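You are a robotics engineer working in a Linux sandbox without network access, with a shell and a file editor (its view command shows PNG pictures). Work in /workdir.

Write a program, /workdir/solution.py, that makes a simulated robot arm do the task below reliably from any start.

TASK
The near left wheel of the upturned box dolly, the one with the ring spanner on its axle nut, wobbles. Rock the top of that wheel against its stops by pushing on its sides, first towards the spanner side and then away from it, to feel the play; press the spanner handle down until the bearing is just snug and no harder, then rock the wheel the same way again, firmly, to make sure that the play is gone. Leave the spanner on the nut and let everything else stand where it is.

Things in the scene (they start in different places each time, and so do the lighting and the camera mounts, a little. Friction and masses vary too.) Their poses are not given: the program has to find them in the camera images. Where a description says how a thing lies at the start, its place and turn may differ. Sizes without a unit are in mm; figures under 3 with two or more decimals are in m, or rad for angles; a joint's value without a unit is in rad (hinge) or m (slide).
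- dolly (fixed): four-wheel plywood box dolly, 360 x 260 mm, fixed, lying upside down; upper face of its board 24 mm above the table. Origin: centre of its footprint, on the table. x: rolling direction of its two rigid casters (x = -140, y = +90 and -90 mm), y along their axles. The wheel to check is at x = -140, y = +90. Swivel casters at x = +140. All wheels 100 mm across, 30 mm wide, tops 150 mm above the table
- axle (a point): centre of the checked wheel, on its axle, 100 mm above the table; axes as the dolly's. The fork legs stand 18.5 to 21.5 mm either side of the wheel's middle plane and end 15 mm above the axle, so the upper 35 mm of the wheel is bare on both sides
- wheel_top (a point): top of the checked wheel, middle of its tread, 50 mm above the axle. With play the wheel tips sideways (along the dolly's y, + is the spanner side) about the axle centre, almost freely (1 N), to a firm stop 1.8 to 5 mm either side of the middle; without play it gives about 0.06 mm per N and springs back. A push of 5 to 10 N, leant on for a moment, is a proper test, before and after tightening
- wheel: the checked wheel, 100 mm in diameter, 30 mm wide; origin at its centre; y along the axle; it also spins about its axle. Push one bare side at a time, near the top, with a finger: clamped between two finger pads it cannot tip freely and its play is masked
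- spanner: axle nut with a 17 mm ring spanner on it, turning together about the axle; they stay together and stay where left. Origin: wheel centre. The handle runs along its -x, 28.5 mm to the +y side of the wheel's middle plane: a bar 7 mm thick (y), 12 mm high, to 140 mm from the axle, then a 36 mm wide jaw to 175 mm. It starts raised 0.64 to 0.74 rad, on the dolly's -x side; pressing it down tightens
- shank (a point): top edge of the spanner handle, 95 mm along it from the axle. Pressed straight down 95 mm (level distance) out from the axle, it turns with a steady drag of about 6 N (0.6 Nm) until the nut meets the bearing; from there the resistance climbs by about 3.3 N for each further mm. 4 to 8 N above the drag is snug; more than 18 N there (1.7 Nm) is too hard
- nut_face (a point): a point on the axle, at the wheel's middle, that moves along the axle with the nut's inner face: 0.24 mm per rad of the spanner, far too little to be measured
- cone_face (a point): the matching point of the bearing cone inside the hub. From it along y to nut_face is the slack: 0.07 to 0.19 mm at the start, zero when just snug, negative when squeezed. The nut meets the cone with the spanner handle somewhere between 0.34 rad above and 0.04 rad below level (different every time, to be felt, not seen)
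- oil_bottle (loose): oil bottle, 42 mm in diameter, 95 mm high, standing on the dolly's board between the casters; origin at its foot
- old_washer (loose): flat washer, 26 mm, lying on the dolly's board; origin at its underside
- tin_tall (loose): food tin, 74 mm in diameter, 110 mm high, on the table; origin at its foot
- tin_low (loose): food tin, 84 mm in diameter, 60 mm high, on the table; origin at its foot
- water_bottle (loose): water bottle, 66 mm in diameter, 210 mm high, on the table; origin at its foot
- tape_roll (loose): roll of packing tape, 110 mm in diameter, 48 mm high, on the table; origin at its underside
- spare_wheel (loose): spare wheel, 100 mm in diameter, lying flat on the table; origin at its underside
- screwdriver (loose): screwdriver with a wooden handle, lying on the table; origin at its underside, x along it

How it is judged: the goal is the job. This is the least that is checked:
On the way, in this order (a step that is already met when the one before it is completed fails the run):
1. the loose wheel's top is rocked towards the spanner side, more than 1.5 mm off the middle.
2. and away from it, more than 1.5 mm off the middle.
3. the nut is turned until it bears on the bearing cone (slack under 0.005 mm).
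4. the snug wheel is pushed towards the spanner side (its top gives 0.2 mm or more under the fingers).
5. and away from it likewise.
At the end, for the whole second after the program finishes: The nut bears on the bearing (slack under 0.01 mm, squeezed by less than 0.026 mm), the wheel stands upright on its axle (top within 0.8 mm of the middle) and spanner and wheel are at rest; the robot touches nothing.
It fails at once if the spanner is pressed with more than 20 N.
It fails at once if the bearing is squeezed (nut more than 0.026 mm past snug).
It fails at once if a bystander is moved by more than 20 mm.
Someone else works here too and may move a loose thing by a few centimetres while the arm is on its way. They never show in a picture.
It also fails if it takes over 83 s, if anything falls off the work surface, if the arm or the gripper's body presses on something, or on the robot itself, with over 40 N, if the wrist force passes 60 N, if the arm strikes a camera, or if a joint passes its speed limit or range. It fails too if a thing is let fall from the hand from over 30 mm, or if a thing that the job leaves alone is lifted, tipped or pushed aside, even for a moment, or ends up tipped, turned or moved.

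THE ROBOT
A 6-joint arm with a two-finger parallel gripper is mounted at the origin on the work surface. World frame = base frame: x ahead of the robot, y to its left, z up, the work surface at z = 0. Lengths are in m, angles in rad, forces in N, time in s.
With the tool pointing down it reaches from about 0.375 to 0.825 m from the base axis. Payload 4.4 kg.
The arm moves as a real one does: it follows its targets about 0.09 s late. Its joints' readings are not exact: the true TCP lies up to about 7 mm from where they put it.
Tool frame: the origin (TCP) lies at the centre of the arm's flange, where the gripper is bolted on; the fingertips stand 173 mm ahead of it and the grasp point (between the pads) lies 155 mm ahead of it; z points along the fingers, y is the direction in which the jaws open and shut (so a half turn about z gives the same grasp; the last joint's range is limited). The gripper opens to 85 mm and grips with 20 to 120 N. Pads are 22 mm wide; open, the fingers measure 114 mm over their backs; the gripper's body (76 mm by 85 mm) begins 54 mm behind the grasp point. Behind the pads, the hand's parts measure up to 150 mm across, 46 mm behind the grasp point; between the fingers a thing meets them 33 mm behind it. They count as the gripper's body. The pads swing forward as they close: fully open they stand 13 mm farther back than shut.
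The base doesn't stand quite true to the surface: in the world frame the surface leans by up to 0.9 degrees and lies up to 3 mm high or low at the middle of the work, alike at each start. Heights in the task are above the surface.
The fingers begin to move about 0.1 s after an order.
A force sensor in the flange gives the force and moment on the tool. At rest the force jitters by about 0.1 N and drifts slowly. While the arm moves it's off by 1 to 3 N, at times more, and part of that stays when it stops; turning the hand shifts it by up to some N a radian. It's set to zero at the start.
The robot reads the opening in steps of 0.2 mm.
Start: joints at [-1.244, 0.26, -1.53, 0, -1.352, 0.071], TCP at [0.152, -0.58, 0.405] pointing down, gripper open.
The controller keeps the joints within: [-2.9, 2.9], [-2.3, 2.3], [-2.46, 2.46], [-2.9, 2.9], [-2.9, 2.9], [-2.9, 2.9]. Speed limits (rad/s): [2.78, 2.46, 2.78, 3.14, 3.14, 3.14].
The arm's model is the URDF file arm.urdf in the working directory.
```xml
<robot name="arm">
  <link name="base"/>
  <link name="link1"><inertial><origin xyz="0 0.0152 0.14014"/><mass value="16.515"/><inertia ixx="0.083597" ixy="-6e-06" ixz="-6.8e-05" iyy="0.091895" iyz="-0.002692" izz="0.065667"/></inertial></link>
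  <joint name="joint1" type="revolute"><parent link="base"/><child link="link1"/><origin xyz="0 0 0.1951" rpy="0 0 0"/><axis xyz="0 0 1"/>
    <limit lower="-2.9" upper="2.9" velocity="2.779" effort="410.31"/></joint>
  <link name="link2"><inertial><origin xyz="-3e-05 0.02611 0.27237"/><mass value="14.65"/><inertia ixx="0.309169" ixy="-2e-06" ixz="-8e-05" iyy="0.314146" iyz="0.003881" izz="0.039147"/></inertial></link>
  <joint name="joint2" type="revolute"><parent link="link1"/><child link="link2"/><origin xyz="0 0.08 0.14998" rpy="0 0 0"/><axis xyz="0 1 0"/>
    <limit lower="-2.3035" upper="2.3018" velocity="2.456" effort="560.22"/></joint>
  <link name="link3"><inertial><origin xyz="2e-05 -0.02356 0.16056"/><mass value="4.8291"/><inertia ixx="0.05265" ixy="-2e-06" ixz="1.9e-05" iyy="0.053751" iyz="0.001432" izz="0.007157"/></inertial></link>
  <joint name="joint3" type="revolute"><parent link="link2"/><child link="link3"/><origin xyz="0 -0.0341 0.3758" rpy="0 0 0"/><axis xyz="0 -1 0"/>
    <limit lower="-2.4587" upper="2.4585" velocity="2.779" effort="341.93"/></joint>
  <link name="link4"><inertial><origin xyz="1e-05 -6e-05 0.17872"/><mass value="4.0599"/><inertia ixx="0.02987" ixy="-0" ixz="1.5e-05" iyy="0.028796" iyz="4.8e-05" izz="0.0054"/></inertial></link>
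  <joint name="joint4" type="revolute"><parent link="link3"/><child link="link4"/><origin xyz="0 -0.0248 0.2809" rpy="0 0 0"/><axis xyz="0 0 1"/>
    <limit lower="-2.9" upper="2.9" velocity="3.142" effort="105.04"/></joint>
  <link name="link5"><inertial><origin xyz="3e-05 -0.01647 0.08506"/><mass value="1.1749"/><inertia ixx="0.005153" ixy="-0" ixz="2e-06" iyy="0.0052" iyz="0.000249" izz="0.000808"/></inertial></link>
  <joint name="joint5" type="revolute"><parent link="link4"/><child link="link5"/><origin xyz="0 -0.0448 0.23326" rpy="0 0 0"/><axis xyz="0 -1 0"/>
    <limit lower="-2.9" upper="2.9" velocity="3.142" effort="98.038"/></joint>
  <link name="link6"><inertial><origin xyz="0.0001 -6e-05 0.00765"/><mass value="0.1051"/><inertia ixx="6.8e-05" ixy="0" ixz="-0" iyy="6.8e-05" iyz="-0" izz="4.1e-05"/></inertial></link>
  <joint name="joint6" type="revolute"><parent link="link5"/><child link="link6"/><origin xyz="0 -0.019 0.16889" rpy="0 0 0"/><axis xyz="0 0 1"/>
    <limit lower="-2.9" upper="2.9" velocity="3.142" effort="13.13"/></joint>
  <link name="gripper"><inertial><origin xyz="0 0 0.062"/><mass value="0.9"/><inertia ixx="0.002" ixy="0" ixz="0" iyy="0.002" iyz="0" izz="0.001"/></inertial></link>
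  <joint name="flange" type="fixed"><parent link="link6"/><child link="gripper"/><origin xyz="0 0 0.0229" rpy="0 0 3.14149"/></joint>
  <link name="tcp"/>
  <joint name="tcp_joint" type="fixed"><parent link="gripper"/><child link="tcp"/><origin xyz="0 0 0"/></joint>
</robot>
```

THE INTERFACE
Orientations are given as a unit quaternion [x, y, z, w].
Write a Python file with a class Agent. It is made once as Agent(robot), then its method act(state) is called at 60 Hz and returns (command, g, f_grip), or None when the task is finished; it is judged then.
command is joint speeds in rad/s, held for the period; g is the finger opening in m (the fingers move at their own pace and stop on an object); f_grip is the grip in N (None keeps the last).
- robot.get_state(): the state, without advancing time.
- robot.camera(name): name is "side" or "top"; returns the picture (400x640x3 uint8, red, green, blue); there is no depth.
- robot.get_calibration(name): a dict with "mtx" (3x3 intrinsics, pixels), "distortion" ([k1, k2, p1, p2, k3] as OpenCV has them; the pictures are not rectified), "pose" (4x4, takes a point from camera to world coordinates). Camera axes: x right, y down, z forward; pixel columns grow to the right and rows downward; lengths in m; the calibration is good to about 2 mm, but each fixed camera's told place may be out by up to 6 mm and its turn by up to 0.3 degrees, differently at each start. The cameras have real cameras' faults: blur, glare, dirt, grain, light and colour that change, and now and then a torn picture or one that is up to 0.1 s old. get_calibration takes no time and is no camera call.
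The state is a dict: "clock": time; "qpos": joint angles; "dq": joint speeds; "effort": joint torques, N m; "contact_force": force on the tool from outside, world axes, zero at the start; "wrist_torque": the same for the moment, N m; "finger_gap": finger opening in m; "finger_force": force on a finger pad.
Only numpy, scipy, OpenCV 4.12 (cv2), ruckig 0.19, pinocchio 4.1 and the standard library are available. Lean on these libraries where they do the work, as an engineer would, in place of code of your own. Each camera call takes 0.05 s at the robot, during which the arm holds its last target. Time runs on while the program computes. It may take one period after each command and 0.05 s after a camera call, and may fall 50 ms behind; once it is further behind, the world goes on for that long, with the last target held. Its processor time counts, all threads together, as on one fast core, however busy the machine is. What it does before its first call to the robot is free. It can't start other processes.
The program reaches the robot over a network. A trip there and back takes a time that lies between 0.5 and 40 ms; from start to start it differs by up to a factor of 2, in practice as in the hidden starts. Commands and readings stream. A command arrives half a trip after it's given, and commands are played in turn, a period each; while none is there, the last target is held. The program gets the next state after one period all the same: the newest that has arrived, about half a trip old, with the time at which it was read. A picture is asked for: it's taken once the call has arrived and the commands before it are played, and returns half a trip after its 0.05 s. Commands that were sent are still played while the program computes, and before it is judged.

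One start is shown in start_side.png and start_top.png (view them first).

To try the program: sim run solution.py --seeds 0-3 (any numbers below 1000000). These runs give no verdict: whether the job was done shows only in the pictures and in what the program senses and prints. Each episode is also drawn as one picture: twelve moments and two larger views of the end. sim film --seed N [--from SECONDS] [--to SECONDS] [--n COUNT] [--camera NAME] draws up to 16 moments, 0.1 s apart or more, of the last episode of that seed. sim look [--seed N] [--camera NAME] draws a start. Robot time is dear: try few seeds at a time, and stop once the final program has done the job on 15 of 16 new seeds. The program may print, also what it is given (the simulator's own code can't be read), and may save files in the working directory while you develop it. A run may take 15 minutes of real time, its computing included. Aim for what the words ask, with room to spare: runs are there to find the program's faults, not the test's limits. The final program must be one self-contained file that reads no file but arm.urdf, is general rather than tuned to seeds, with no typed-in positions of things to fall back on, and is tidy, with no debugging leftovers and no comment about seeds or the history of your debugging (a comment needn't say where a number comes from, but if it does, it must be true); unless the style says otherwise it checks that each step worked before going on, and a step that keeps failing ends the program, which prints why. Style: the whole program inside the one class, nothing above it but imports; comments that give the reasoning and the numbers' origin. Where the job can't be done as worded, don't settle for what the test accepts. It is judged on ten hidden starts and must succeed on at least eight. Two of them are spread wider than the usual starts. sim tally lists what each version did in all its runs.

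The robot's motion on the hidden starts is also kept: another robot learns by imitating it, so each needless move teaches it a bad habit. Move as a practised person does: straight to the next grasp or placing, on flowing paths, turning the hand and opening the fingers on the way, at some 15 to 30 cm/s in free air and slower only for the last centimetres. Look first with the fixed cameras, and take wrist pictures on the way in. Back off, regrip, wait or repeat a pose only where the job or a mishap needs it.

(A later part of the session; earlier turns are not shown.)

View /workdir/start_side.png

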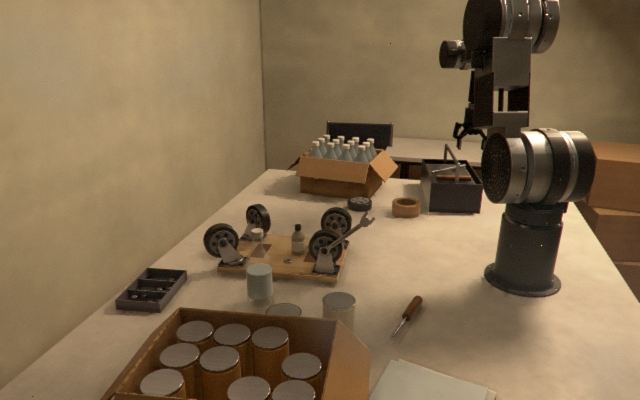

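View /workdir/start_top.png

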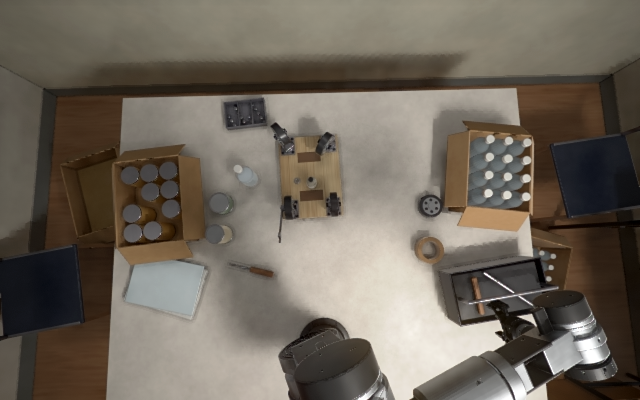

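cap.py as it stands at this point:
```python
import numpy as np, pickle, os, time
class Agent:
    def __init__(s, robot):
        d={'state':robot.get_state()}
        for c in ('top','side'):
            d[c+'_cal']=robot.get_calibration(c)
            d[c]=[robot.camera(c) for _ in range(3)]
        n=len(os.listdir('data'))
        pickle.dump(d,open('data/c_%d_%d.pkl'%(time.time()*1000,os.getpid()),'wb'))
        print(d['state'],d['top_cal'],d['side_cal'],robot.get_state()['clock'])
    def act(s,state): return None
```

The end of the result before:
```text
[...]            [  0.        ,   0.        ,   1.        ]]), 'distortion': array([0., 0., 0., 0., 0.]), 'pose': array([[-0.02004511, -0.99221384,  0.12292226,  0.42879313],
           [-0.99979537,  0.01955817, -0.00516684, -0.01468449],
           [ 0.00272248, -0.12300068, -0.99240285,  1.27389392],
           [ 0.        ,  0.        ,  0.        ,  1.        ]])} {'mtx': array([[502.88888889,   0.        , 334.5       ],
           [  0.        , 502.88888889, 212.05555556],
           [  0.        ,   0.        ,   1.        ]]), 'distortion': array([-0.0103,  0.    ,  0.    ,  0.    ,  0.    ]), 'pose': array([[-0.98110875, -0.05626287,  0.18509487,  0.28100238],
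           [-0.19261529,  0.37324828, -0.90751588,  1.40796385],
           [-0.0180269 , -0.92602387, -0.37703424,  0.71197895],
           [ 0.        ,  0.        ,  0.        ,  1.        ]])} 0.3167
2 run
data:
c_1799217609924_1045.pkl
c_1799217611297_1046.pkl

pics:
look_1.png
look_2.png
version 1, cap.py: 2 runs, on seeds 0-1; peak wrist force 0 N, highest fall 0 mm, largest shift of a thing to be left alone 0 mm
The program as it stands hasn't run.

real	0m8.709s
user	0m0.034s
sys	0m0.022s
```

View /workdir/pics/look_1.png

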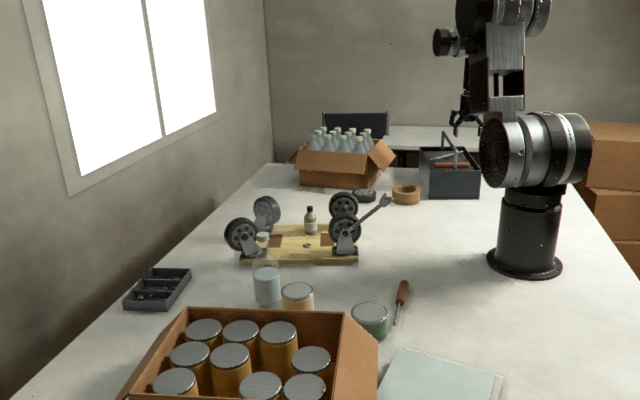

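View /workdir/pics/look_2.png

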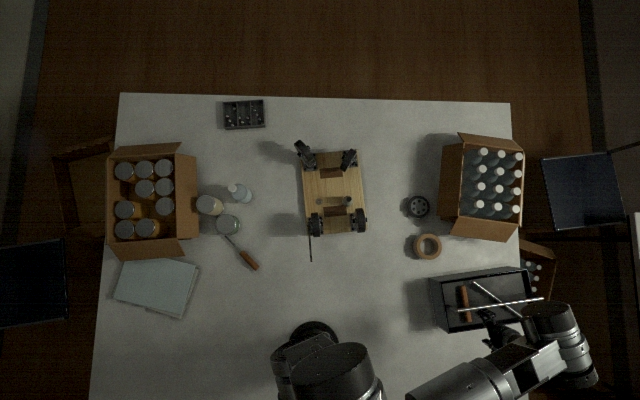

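```bash
cd /workdir; sed -i '/print(/d' cap.py; sim run cap.py --seeds 2-23 | tail -3; cat > mont.py <<'E'
import glob,pickle,cv2,numpy as np
fs=sorted(glob.glob('data/c_*'))
T=[];S=[]
for i,f in enumerate(fs):
    d=pickle.load(open(f,'rb'))
    t=cv2.resize(d['top'][0][100:290,220:410,::-1],None,fx=1.6,fy=1.6,interpolation=cv2.INTER_CUBIC);cv2.putText(t,str(i),(5,20),0,.7,(0,0,255),2);T.append(t)
    t=cv2.resize(d['side'][0][160:330,180:450,::-1],None,fx=1.6,fy=1.6,interpolation=cv2.INTER_CUBIC);cv2.putText(t,str(i),(5,20),0,.7,(0,0,255),2);S.append(t)
cv2.imwrite('mt.png',cv2.vconcat([cv2.hconcat(T[i:i+6]) for i in range(0,24,6)]))
cv2.imwrite('ms.png',cv2.vconcat([cv2.hconcat(S[i:i+4]) for i in range(0,24,4)]))
E
python3 mont.py
```

View /workdir/mt.png

View /workdir/ms.png

```text
seed 23: ran (1.62 s)
  peaks (forces smoothed over 0.04 s; joint_speed as a share of its limit): {'wrist_N': 0.03, 'joint_speed': 0.0}
22 run
```

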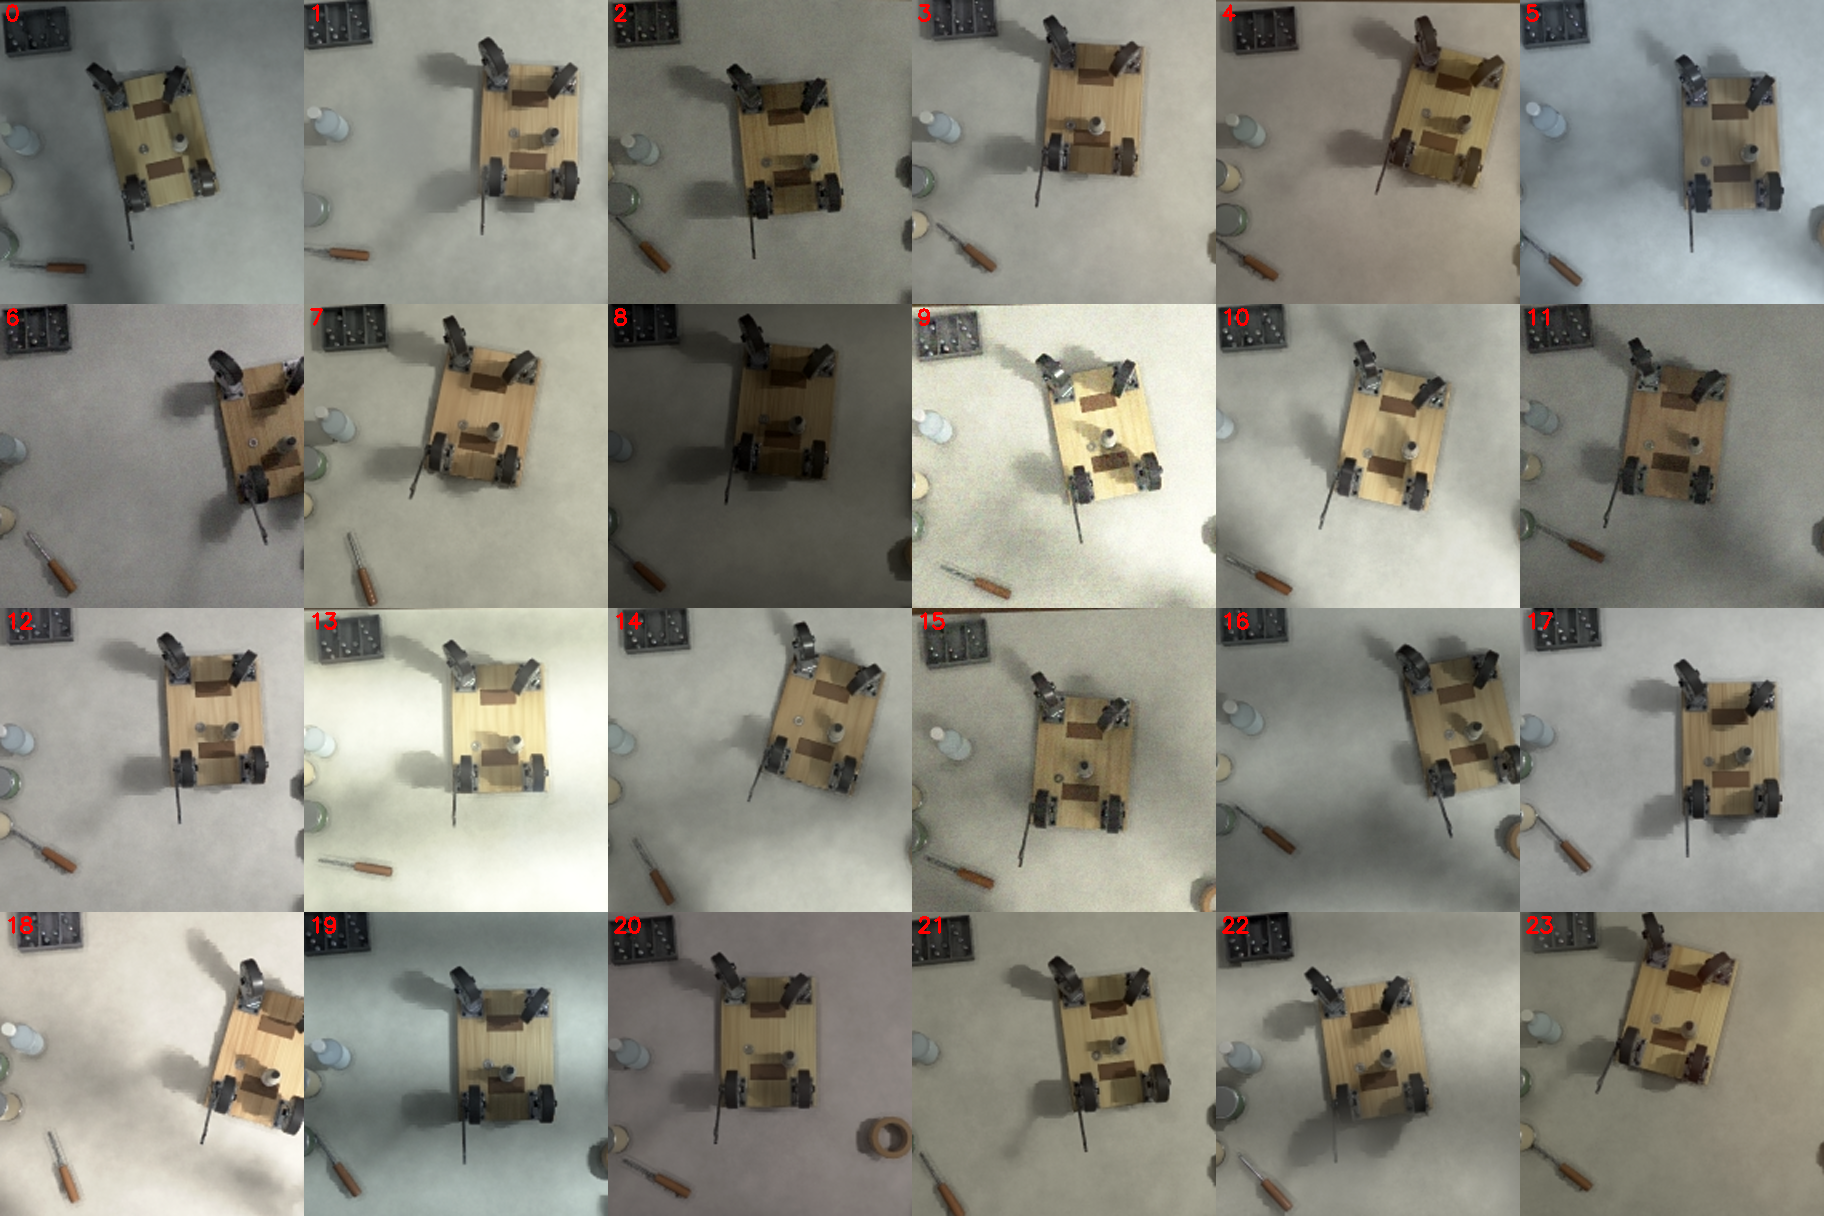

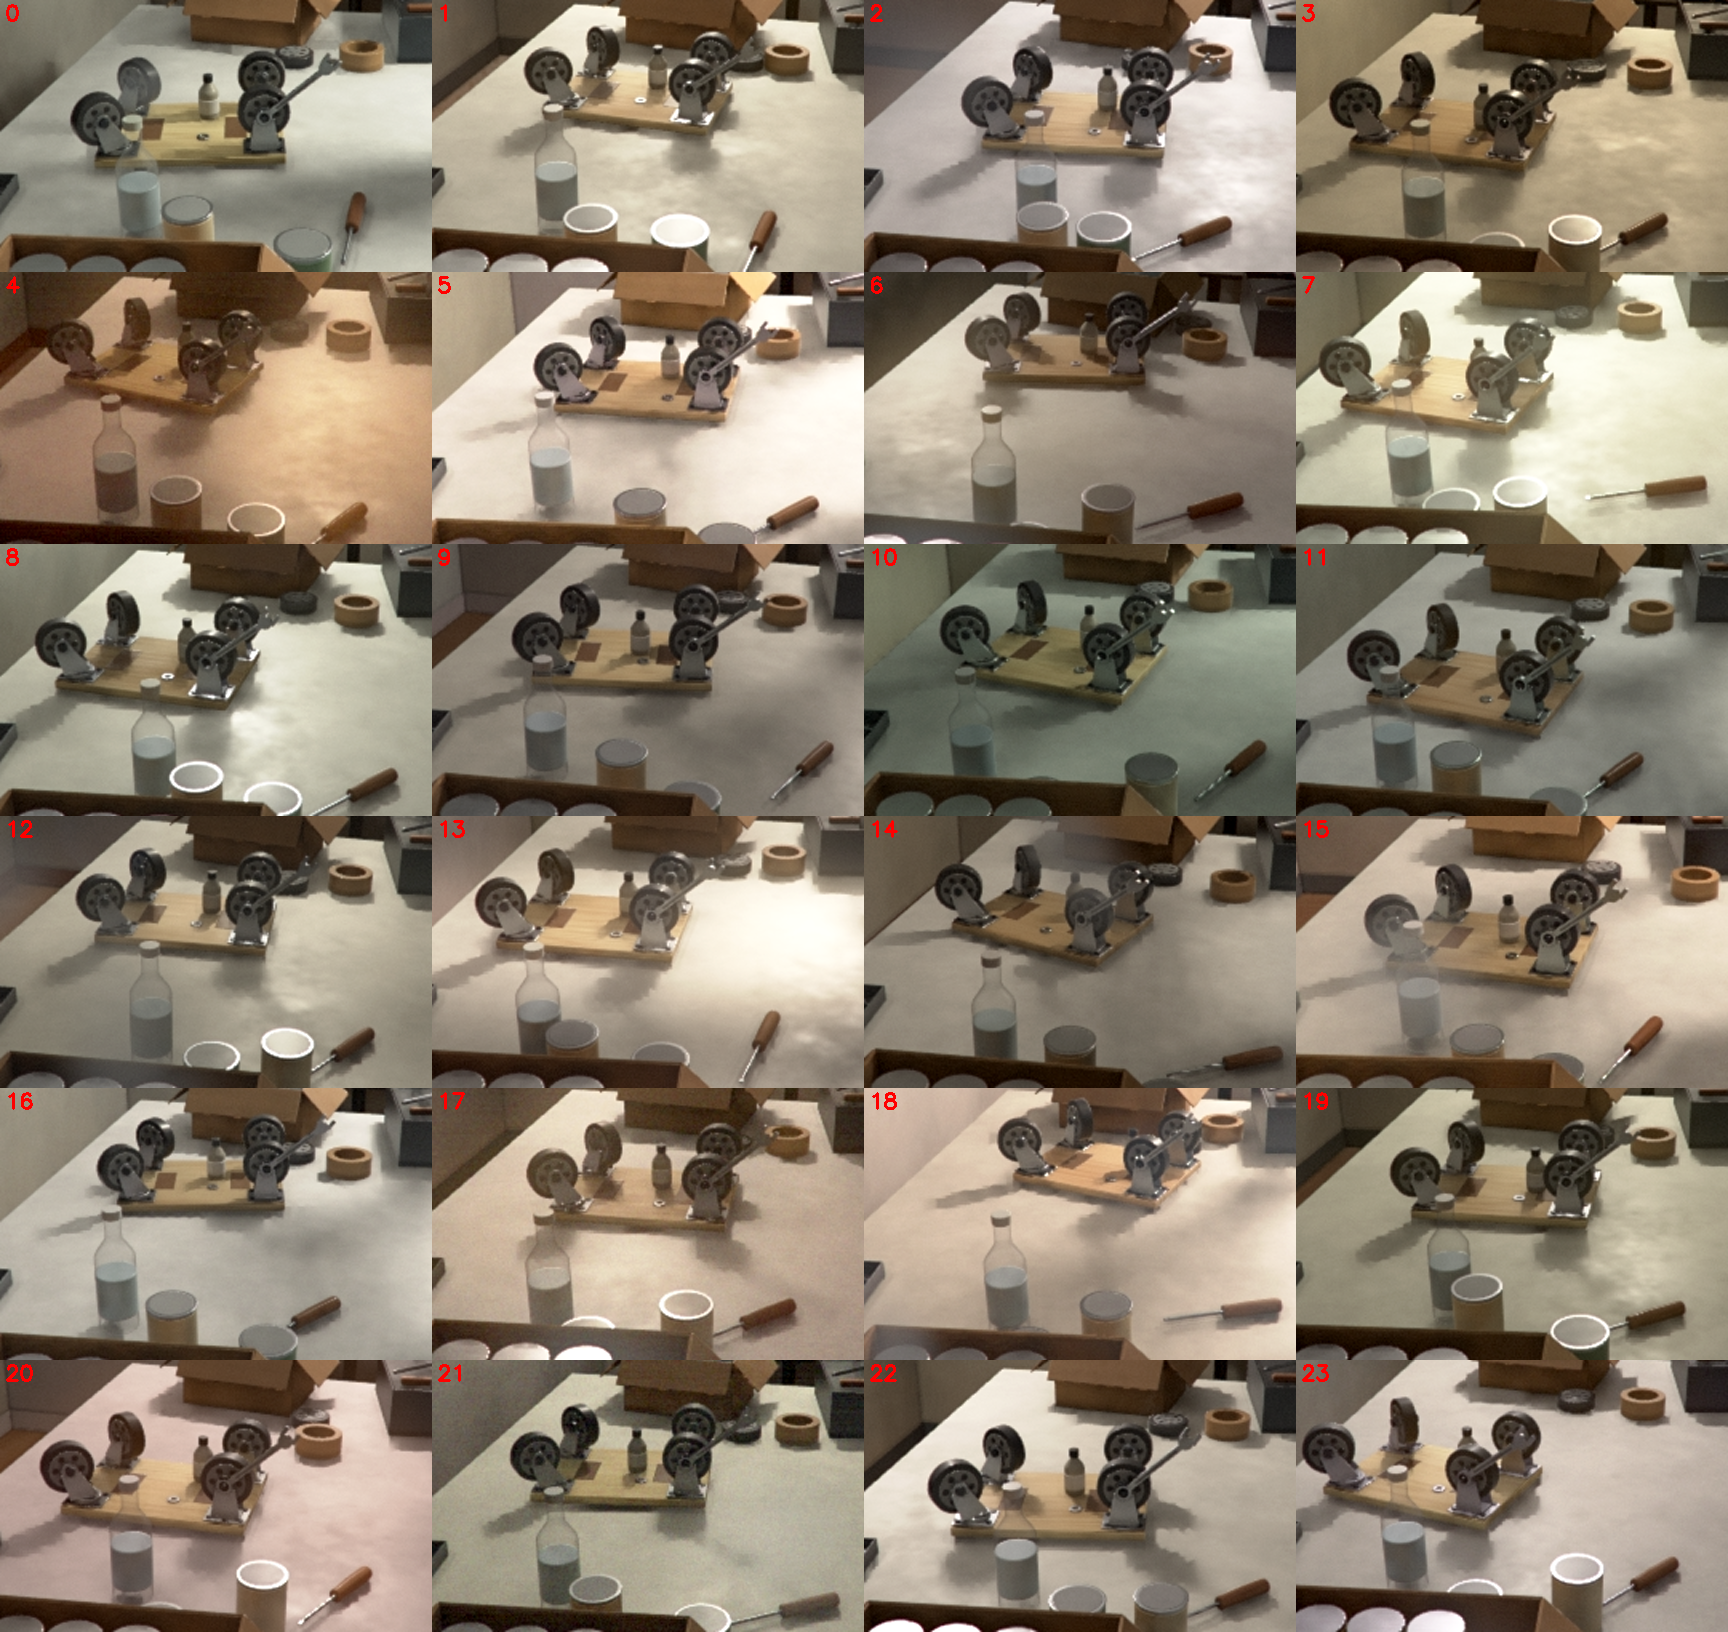

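```bash
cd /workdir; cat > feat.py <<'E'
import glob,pickle,cv2,numpy as np
fs=sorted(glob.glob('data/c_*'))
T=[]
for i in (0,2,4,8,9,13,18,23):
    d=pickle.load(open(fs[i],'rb'))
    im=np.median(np.array(d['top']),0).astype(np.float32)
    L=np.log(cv2.GaussianBlur(im,(0,0),.7)+4)
    w=L[...,0]*.6+L[...,1]*.4-L[...,2]; l=L.mean(2)
    c=lambda a:a[80:300,120:520]
    w=c(w);l=c(l)
    T.append(np.hstack([np.clip((w-np.median(w))*300+80,0,255),np.clip((l-np.median(l))*100+180,0,255)]).astype(np.uint8))
cv2.imwrite('z.png',cv2.vconcat([cv2.hconcat(T[i:i+2]) for i in range(0,8,2)]))
d=pickle.load(open(fs[12],'rb'));e=pickle.load(open(fs[22],'rb'))
a=np.mean(d['top'],0).astype(np.uint8)[115:250,300:410,::-1];b=np.mean(e['side'],0).astype(np.uint8)[180:290,290:425,::-1]
cv2.imwrite('z2.png',cv2.hconcat([cv2.resize(a,(770,945),interpolation=cv2.INTER_CUBIC),cv2.resize(b,(1160,945),interpolation=cv2.INTER_CUBIC)]))
E
python3 feat.py
```

View /workdir/z.png

View /workdir/z2.png

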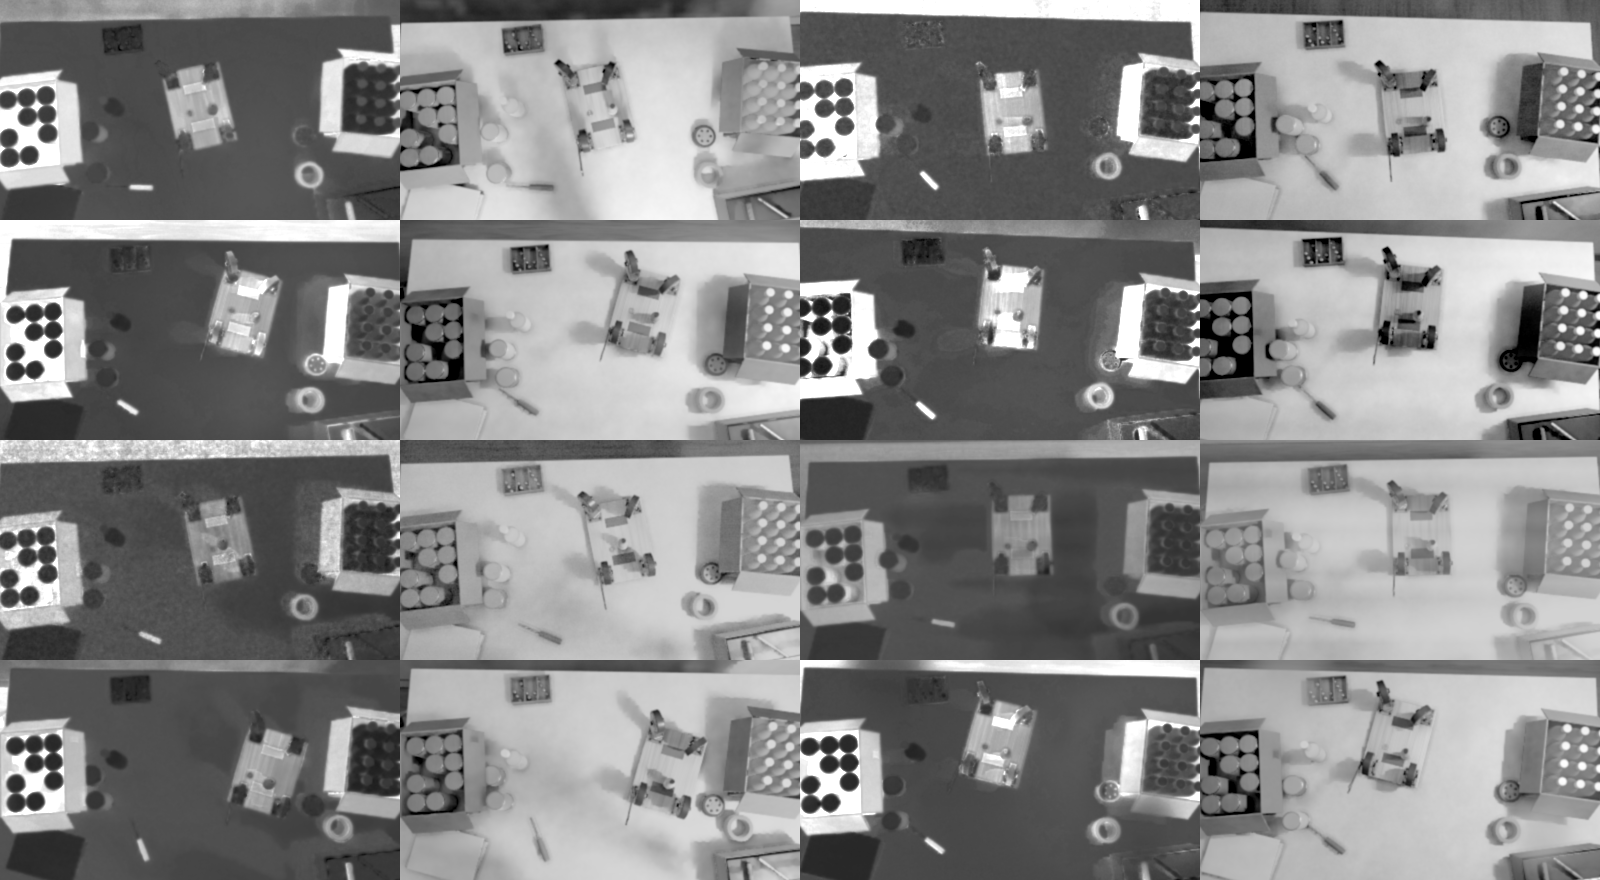

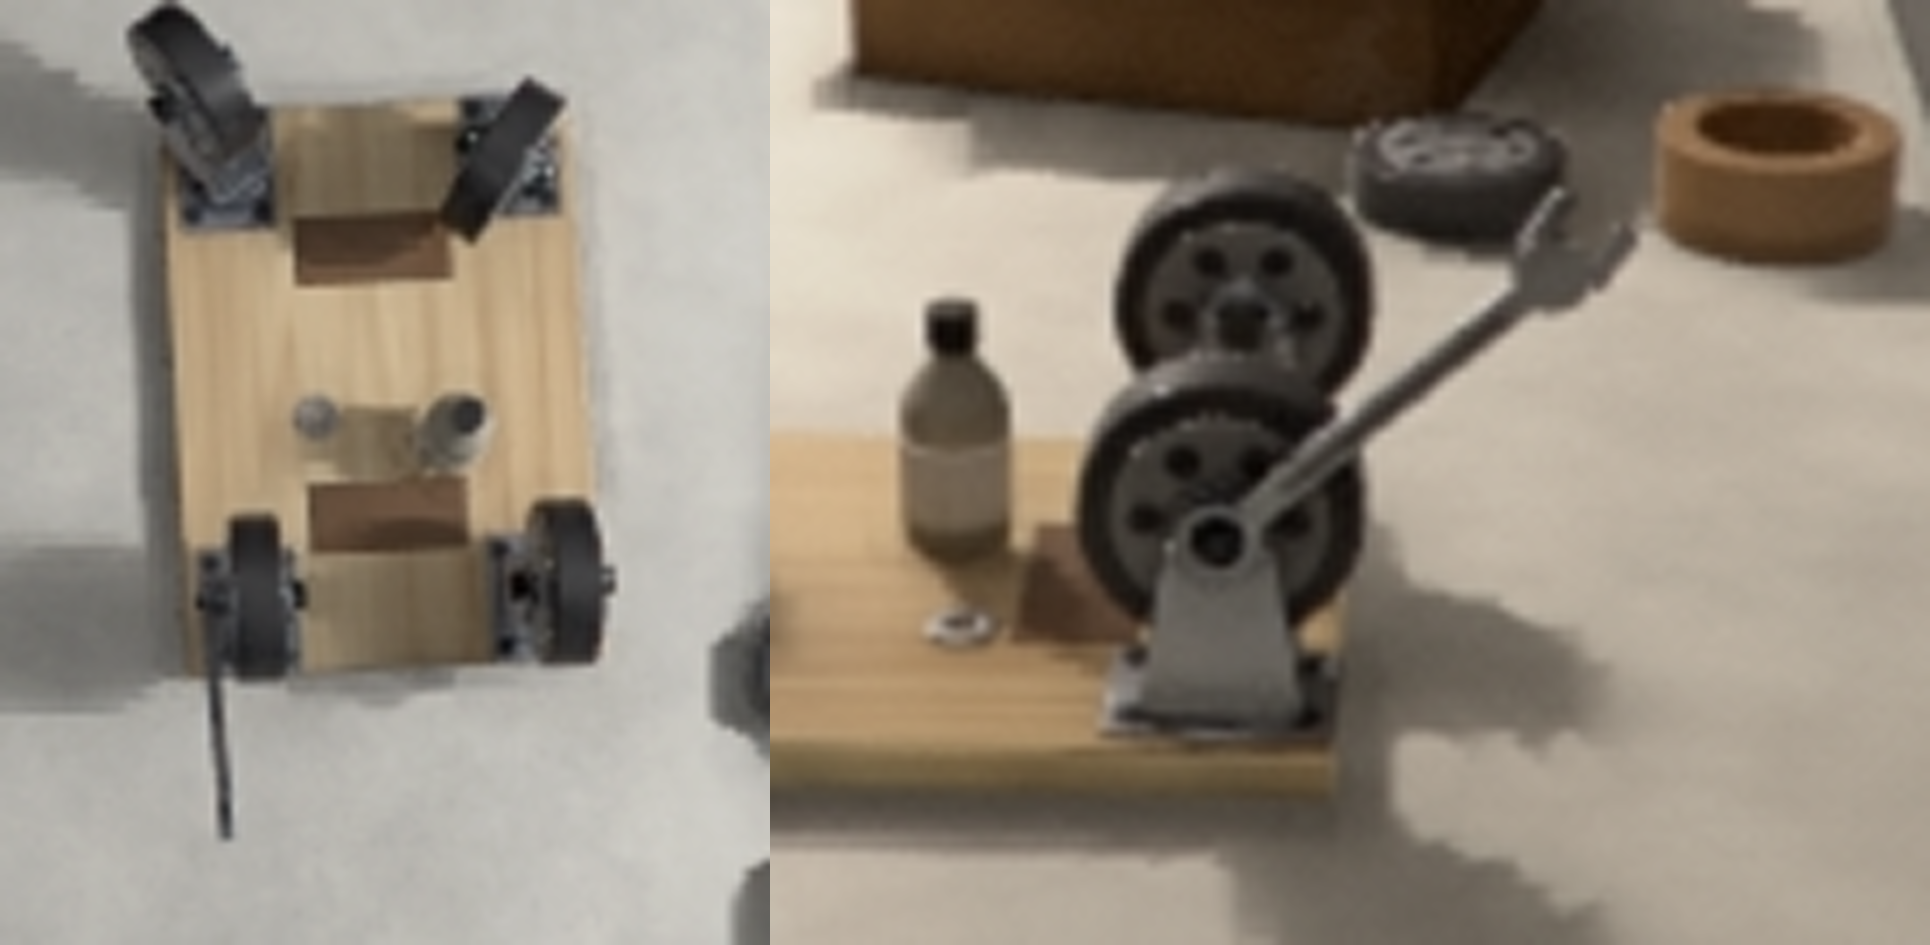

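```bash
cd /workdir; cat > vis.py <<'E'
import numpy as np, cv2
from scipy import ndimage, optimize
class V:
    AXLE = np.array([-0.140, 0.090, 0.100])
    @staticmethod
    def turn(yaw):
        c, s = np.cos(yaw), np.sin(yaw)
        return np.array([[c, -s, 0], [s, c, 0], [0, 0, 1.0]])
    def view(self, pics, cal):
        log = np.log(cv2.GaussianBlur(np.median(pics, axis=0).astype(np.float32), (0, 0), 0.7) + 4)
        return dict(cal, wood=log @ np.float32([0.6, 0.4, -1]), dark=-log.mean(axis=2))
    @staticmethod
    def project(view, points):
        pose, mtx = view["pose"], view["mtx"]
        p = (points - pose[:3, 3]) @ pose[:3, :3]
        xy = p[..., :2] / p[..., 2:]
        xy = xy * (1 + view["distortion"][0] * (xy ** 2).sum(-1, keepdims=True))
        return xy * np.diag(mtx)[:2] + mtx[:2, 2]
    def sample(self, view, feature, px):
        return ndimage.map_coordinates(view[feature], [px[..., 1], px[..., 0]], order=1, mode="nearest")
    def search(self, top):
        cell = 0.005
        g = np.arange(-130, 131) * cell
        grid = np.stack(np.meshgrid(g, g, indexing="ij"), -1)
        centre = np.array([0.65, 0.0])
        def plan(feature, z):
            px = self.project(top, np.dstack([grid + centre, np.full(grid.shape[:2], z)])).astype(np.float32)
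            return cv2.remap(top[feature], px, None, cv2.INTER_LINEAR, borderMode=cv2.BORDER_REPLICATE)
        wood, dark = plan("wood", 0.024), plan("dark", 0.115)
        res = []
        for yaw in np.radians(np.arange(-60, 61, 3)):
            m = cv2.getRotationMatrix2D((130, 130), -np.degrees(yaw), 1)
            w, d = (cv2.warpAffine(a, m, a.shape, borderMode=cv2.BORDER_REPLICATE) for a in (wood, dark))
            def patch(a, x, y, dx, dy):
                b = cv2.blur(a, (round(dy / cell) | 1, round(dx / cell) | 1))
                i, j = round(x / cell), round(y / cell)
                return b[50 + i:211 + i, 50 + j:211 + j]
            cues = [patch(w, 0, s * .12, .16, .015) - patch(w, 0, s * .145, .16, .015) for s in (1, -1)]
            cues += [patch(w, s * .17, 0, .015, .08) - patch(w, s * .195, 0, .015, .08) for s in (1, -1)]
            between = patch(d, -.14, 0, .06, .06)
            cues += [.5 * (patch(d, -.14, s * .09, .08, .025) - between) for s in (1, -1)]
            cues += [patch(w, 0, 0, .16, .2) - patch(w, -.14, s * .09, .06, .025) for s in ()]
            score = np.tanh(np.array(cues) / 0.15).mean(0) + .3*np.mean(cues,0).clip(max=.4)
            i, j = np.unravel_index(score.argmax(), score.shape)
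            res.append((score[i, j], *(centre + self.turn(yaw)[:2, :2] @ [g[50 + i], g[50 + j]]), yaw))
        return np.array(sorted(res, reverse=True))
if __name__=='__main__':
    import glob,pickle,time
    v=V()
    for i,f in enumerate(sorted(glob.glob('data/c_*'))):
        d=pickle.load(open(f,'rb'));t=time.process_time()
        top=v.view(d['top'],d['top_cal']); r=v.search(top)
        o=r[np.hypot(*(r[:,1:3]-r[0,1:3]).T)>.06]
        print(i,r[0].round(3),o[0].round(2),round(time.process_time()-t,2))
E
python3 vis.py
```

```text
0 [1.073e+00 6.800e-01 1.000e-03 2.090e-01] [ 0.58  0.73 -0.04 -1.05] 0.2
1 [ 0.996  0.7   -0.188 -0.052] [ 0.69  0.61  0.56 -0.73] 0.19
2 [ 1.064  0.663 -0.074  0.105] [ 0.82  0.61  0.56 -0.73] 0.2
3 [ 0.985  0.743 -0.045 -0.052] [ 0.75  0.59  0.56 -0.68] 0.19
4 [ 1.024  0.756 -0.184 -0.262] [ 0.76  0.59  0.56 -0.68] 0.18
5 [ 1.027  0.655 -0.155  0.   ] [ 0.55  0.51 -0.36  0.99] 0.19
6 [ 1.07   0.719 -0.323  0.209] [ 0.86  0.59  0.56 -0.68] 0.18
7 [ 1.042  0.756 -0.032 -0.157] [ 0.71  0.59  0.56 -0.68] 0.19
8 [ 1.099  0.769 -0.068 -0.105] [0.71 0.85 0.05 0.94] 0.18
9 [ 0.972  0.716 -0.096  0.157] [ 0.61  0.61  0.56 -0.73] 0.19
10 [ 1.053  0.694 -0.055 -0.209] [ 0.71  0.61  0.55 -0.73] 0.19
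11 [ 1.052  0.703  0.012 -0.157] [ 0.67  0.59  0.56 -0.68] 0.19
12 [ 0.982  0.732 -0.162  0.105] [ 0.73  0.6   0.56 -0.68] 0.2
13 [ 0.851  0.73  -0.09   0.   ] [0.48 1.06 0.11 1.05] 0.19
14 [ 1.04   0.741 -0.14  -0.314] [ 0.67  0.59  0.56 -0.68] 0.2
15 [ 1.046  0.647 -0.025 -0.105] [ 0.73  0.6   0.56 -0.68] 0.21
16 [ 1.052  0.722 -0.24   0.209] [ 0.7   0.59  0.56 -0.68] 0.18
17 [ 1.042  0.66  -0.115  0.   ] [ 0.75  0.59  0.56 -0.68] 0.19
18 [ 0.971  0.643 -0.278 -0.262] [ 0.61  0.59  0.56 -0.68] 0.19
19 [ 0.997  0.655 -0.14   0.   ] [ 0.7   0.59  0.56 -0.68] 0.18
20 [ 1.012  0.715 -0.01   0.   ] [ 0.71  0.59  0.56 -0.68] 0.19
21 [ 1.034  0.719 -0.129  0.105] [ 0.6   0.77 -0.17 -1.05] 0.2
22 [0.99  0.679 0.008 0.105] [ 0.79  0.59  0.56 -0.68] 0.19
23 [ 1.049  0.77   0.004 -0.262] [0.68 0.82 0.03 0.89] 0.19
```

```bash
cd /workdir; cat > vis2.py <<'E'
from vis import *
class V2(V):
    def outline(self, view, pose):
        """edges: (feature, points, inward direction) in the dolly frame"""
        eye = (view["pose"][:3, 3] - [pose[0], pose[1], 0]) @ self.turn(pose[2])
        E=[]
        for axis, half, span in ((0, .18, .05), (1, .13, .10)):
            for s in (1, -1):
                p = np.zeros((20, 3)); p[:, axis] = s * half; p[:, 1 - axis] = np.linspace(-span, span, 20)
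                p[:, 2] = 0.006 if s * eye[axis] > half else 0.024
                t = np.zeros((20,3)); t[:,1-axis]=1
                n = np.zeros((20,3)); n[:,axis]=-s
                E.append(("wood", p, t, n))
        return E
    def normals(self, view, pose, p, t, n):
        R=self.turn(pose[2]); o=[pose[0],pose[1],0]
        a=self.project(view,p@R.T+o); b=self.project(view,(p+1e-3*t)@R.T+o)-a; c=self.project(view,(p+1e-3*n)@R.T+o)-a
        m=b[:,::-1]*[1,-1]; m/=np.linalg.norm(m,axis=1,keepdims=True)
        return m*np.sign((m*c).sum(1,keepdims=True))
    def fit_top(self, top, pose, use=(1,1,1)):
        E=self.outline(top,pose)
        eye = (top["pose"][:3, 3] - [pose[0], pose[1], 0]) @ self.turn(pose[2])
        W=[]
        for y in (.09,-.09):
            c=np.array([-.14,y,.1]); e=eye-c; a0=np.arctan2(e[2],e[0])
            for s in (1,-1):
                a=a0+s*np.arccos(.05/np.hypot(e[0],e[2])); r=np.array([np.cos(a),0,np.sin(a)])
                p=c+.05*r+np.outer(np.linspace(-.01,.01,6),[0,1,0])
                W.append(("dark",p,np.tile([0,1.,0],(6,1)),np.tile(-r,(6,1))))
        r=np.linspace(.075,.17,25); d=np.array([-np.cos(.69),0,np.sin(.69)])
        p=self.AXLE+[0,.0285,0]+np.outer(r,d)
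        S=[("dark",p+[0,s*.0035,0],np.tile(d,(25,1)),np.tile([0,-s,0.],(25,1))) for s in (1,-1)]
        E=E*use[0]+W*use[1]+S*use[2]
        return self.refine(top,pose,E)
    def refine(self,view,pose,E,free=(0,1,2)):
        G=[(f,np.vstack([e[1] for e in E if e[0]==f]),np.vstack([self.normals(view,pose,*e[1:]) for e in E if e[0]==f])) for f in {e[0] for e in E}]
        unit=np.array([.003,.003,.015,.003])
        base=np.r_[pose[:3],0]
        def full(u):
            q=base.copy(); q[list(free)]+=u*unit[list(free)]; return q
        def cost(u):
            q=full(u); R=self.turn(q[2]); v=[]
            for f,p,n in G:
                px=self.project(view,p@R.T+[q[0],q[1],q[3]])
                v.append(np.tanh((self.sample(view,f,px+n)-self.sample(view,f,px-n))/(.4 if f=='wood' else .8)))
            return -np.concatenate(v).mean()
        k=len(free)
        u0=np.zeros(k)
        if k==2:
            g=[np.array([a,b]) for a in np.arange(-7,8.) for b in np.arange(-7,8.)]; u0=min(g,key=cost)
        r=optimize.minimize(cost,u0,method='Nelder-Mead',options=dict(initial_simplex=u0+np.vstack([np.zeros(k),np.eye(k)]),xatol=.03,fatol=1e-3))
        return full(r.x),-r.fun,G
    def fit_side(self,side,pose):
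        a=np.radians(np.arange(-40,221,8)); r=np.c_[np.cos(a),0*a,np.sin(a)]; t=np.c_[-np.sin(a),0*a,np.cos(a)]
        c=self.AXLE+[0,.015,0]
        k=np.sin(a)<.5
        E=[("dark",c+.05*r[k],t[k],-r[k]),("dark",c+.038*r,t,r)]
        E+=self.outline(side,pose)[:3]
        return self.refine(side,pose,E,(0,3))
if __name__=='__main__':
    import glob,pickle,time
    v=V2();T=[];S=[];D=[]
    for i,f in enumerate(sorted(glob.glob('data/c_*'))):
        d=pickle.load(open(f,'rb'))
        top=v.view(d['top'],d['top_cal']);side=v.view(d['side'],d['side_cal']); r=v.search(top)[0,1:]
        t=time.process_time()
        q,s,G=v.fit_top(top,r);t=time.process_time()-t
        qb=v.fit_top(top,q,(1,0,0))[0];qw=v.fit_top(top,q,(0,1,1))[0]
        qs,ss,Gs=v.fit_side(side,q)
        ax=lambda q:np.r_[(v.turn(q[2])@v.AXLE)[:2]+q[:2],q[2]]
        D.append(np.r_[(ax(qb)-ax(q)),(ax(qw)-ax(q)),(qs-q)[[0,3]]]*1e3)
        print(i,ax(q).round(4),round(s,2),round(ss,2),D[-1].round(1),round(t,2))
        for view,nm,qq,GG,out,h in((top,'top',q,G,T,60),(side,'side',qs,Gs,S,60)):
            c=v.project(view,v.turn(q[2])@[-.09,.03,.06]+[q[0],q[1],0]).astype(int)-h
            im=np.median(d[nm],0)[c[1]:c[1]+2*h,c[0]:c[0]+2*h,::-1];im=cv2.resize((im/im.max()*255).astype(np.uint8),None,fx=3,fy=3,interpolation=cv2.INTER_CUBIC)
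            for f_,p,n in GG:
                for x in ((v.project(view,p@v.turn(qq[2]).T+[qq[0],qq[1],qq[3]])-c+.5)*3).astype(int): im[x[1].clip(0,359),x[0].clip(0,359)]=(0,0,255)
            out.append(im)
    print(np.mean(D,0).round(1),np.std(D,0).round(1))
    cv2.imwrite('z.png',cv2.vconcat([cv2.hconcat(T[i:i+5]) for i in (0,5)]+[cv2.hconcat(S[i:i+5]) for i in (0,5)]))
E
python3 vis2.py
```

View /workdir/z.png

```text
0 [0.5255 0.0618 0.2037] 0.45 0.34 [-0.1  0.3 -0.8  0.3 -0.3 -3.1  1.2  3. ] 0.01
1 [ 0.5675 -0.092  -0.0482] 0.45 0.32 [-1.  -1.8  8.8  0.1  0.1  0.5 -6.5 -5.2] 0.01
2 [0.5126 0.0029 0.1207] 0.56 0.34 [-0.7 -0.1  3.5  0.9 -0.6 -6.1  4.3 -5. ] 0.01
3 [ 0.6094  0.0528 -0.0426] 0.49 0.42 [-1.1 -1.1  6.4 -0.1  0.4  3.1 -1.2  4.2] 0.01
4 [ 0.6429 -0.0619 -0.2501] 0.46 0.35 [ 0.9  2.  -8.4  0.9 -0.3 -0.9  8.3 -6.4] 0.01
5 [ 0.5162 -0.0633  0.0121] 0.45 0.34 [ 0.  -0.8  3.3 -0.5  0.2  2.   2.7 -1.5] 0.02
6 [ 0.5651 -0.2622  0.1964] 0.47 0.35 [-2.1 -2.7 12.9  0.6  0.9  6.9  0.6  2.3] 0.02
7 [ 0.6353  0.0755 -0.1603] 0.46 0.26 [-0.5 -0.3  2.7  0.   0.   0.   5.7 -0.9] 0.01
8 [ 0.635   0.0349 -0.0711] 0.58 0.36 [ 0.4  0.1 -0.6 -0.3  0.  -0.2 -4.1  5.8] 0.02
9 [ 0.5648 -0.0319  0.1691] 0.39 0.34 [ -0.2   1.6  -4.    1.   -0.5  -7.2  -0.4 -12.5] 0.01
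10 [ 0.5763  0.0591 -0.1946] 0.45 0.46 [ 0.3  0.5 -2.2  0.3 -0.4 -3.6  5.4  2.1] 0.01
11 [ 0.5804  0.1213 -0.1509] 0.48 0.42 [-0.8 -0.4  2.7  0.1  0.   0.6 -8.4  1.2] 0.01
12 [ 0.5863 -0.0855  0.0847] 0.44 0.3 [-0.7  0.8 -0.8  0.9 -0.6 -6.8  1.8 -7.1] 0.01
13 [0.591  0.0006 0.0106] 0.37 0.23 [-1.3 -1.4  9.   0.7 -0.4 -3.4 13.7  2. ] 0.01
14 [ 0.6316 -0.0131 -0.2728] 0.42 0.31 [-0.9 -0.1  2.9  0.7 -0.7 -5.9 -5.8 -1.9] 0.02
15 [ 0.5176  0.0777 -0.0974] 0.45 0.35 [ 0.1  0.3 -1.2  0.1 -0.1 -0.8  8.7  3.4] 0.01
16 [ 0.5654 -0.1843  0.2184] 0.48 0.29 [-0.2 -0.9  7.1  0.1 -0.2 -2.2  6.6  4.7] 0.01
17 [ 0.5165 -0.0315  0.0331] 0.47 0.27 [-2.6 -1.5 10.4  2.2 -0.8 -9.5  5.9  9.5] 0.02
18 [ 0.5342 -0.1572 -0.265 ] 0.44 0.29 [ 0.3  2.4 -9.6  0.4 -0.5 -4.  -0.3 -6.5] 0.02
19 [ 0.5135 -0.0521  0.0158] 0.47 0.35 [-0.3 -0.5  1.2  0.4  0.1  0.4  7.3  2.2] 0.01
20 [0.5742 0.0767 0.0112] 0.47 0.32 [-0.6  0.7 -0.5  1.1 -0.   0.2  4.8  4.5] 0.01
21 [ 0.5708 -0.0586  0.1204] 0.51 0.36 [ -0.1   2.1  -8.3   1.2  -0.7  -8.5 -11.   -2.8] 0.01
22 [0.5254 0.081  0.1376] 0.28 0.37 [ 0.2 -0.  -1.7 -0.8  0.9  7.   1.1 -1.6] 0.01
23 [ 0.6558  0.1233 -0.2288] 0.4 0.37 [-0.6  1.4 -6.4  0.6 -0.   1.5  1.9 -4.3] 0.01
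[-0.5  0.   1.1  0.4 -0.2 -1.7  1.8 -0.5] [0.8 1.2 5.9 0.6 0.4 4.3 5.8 5. ]
```

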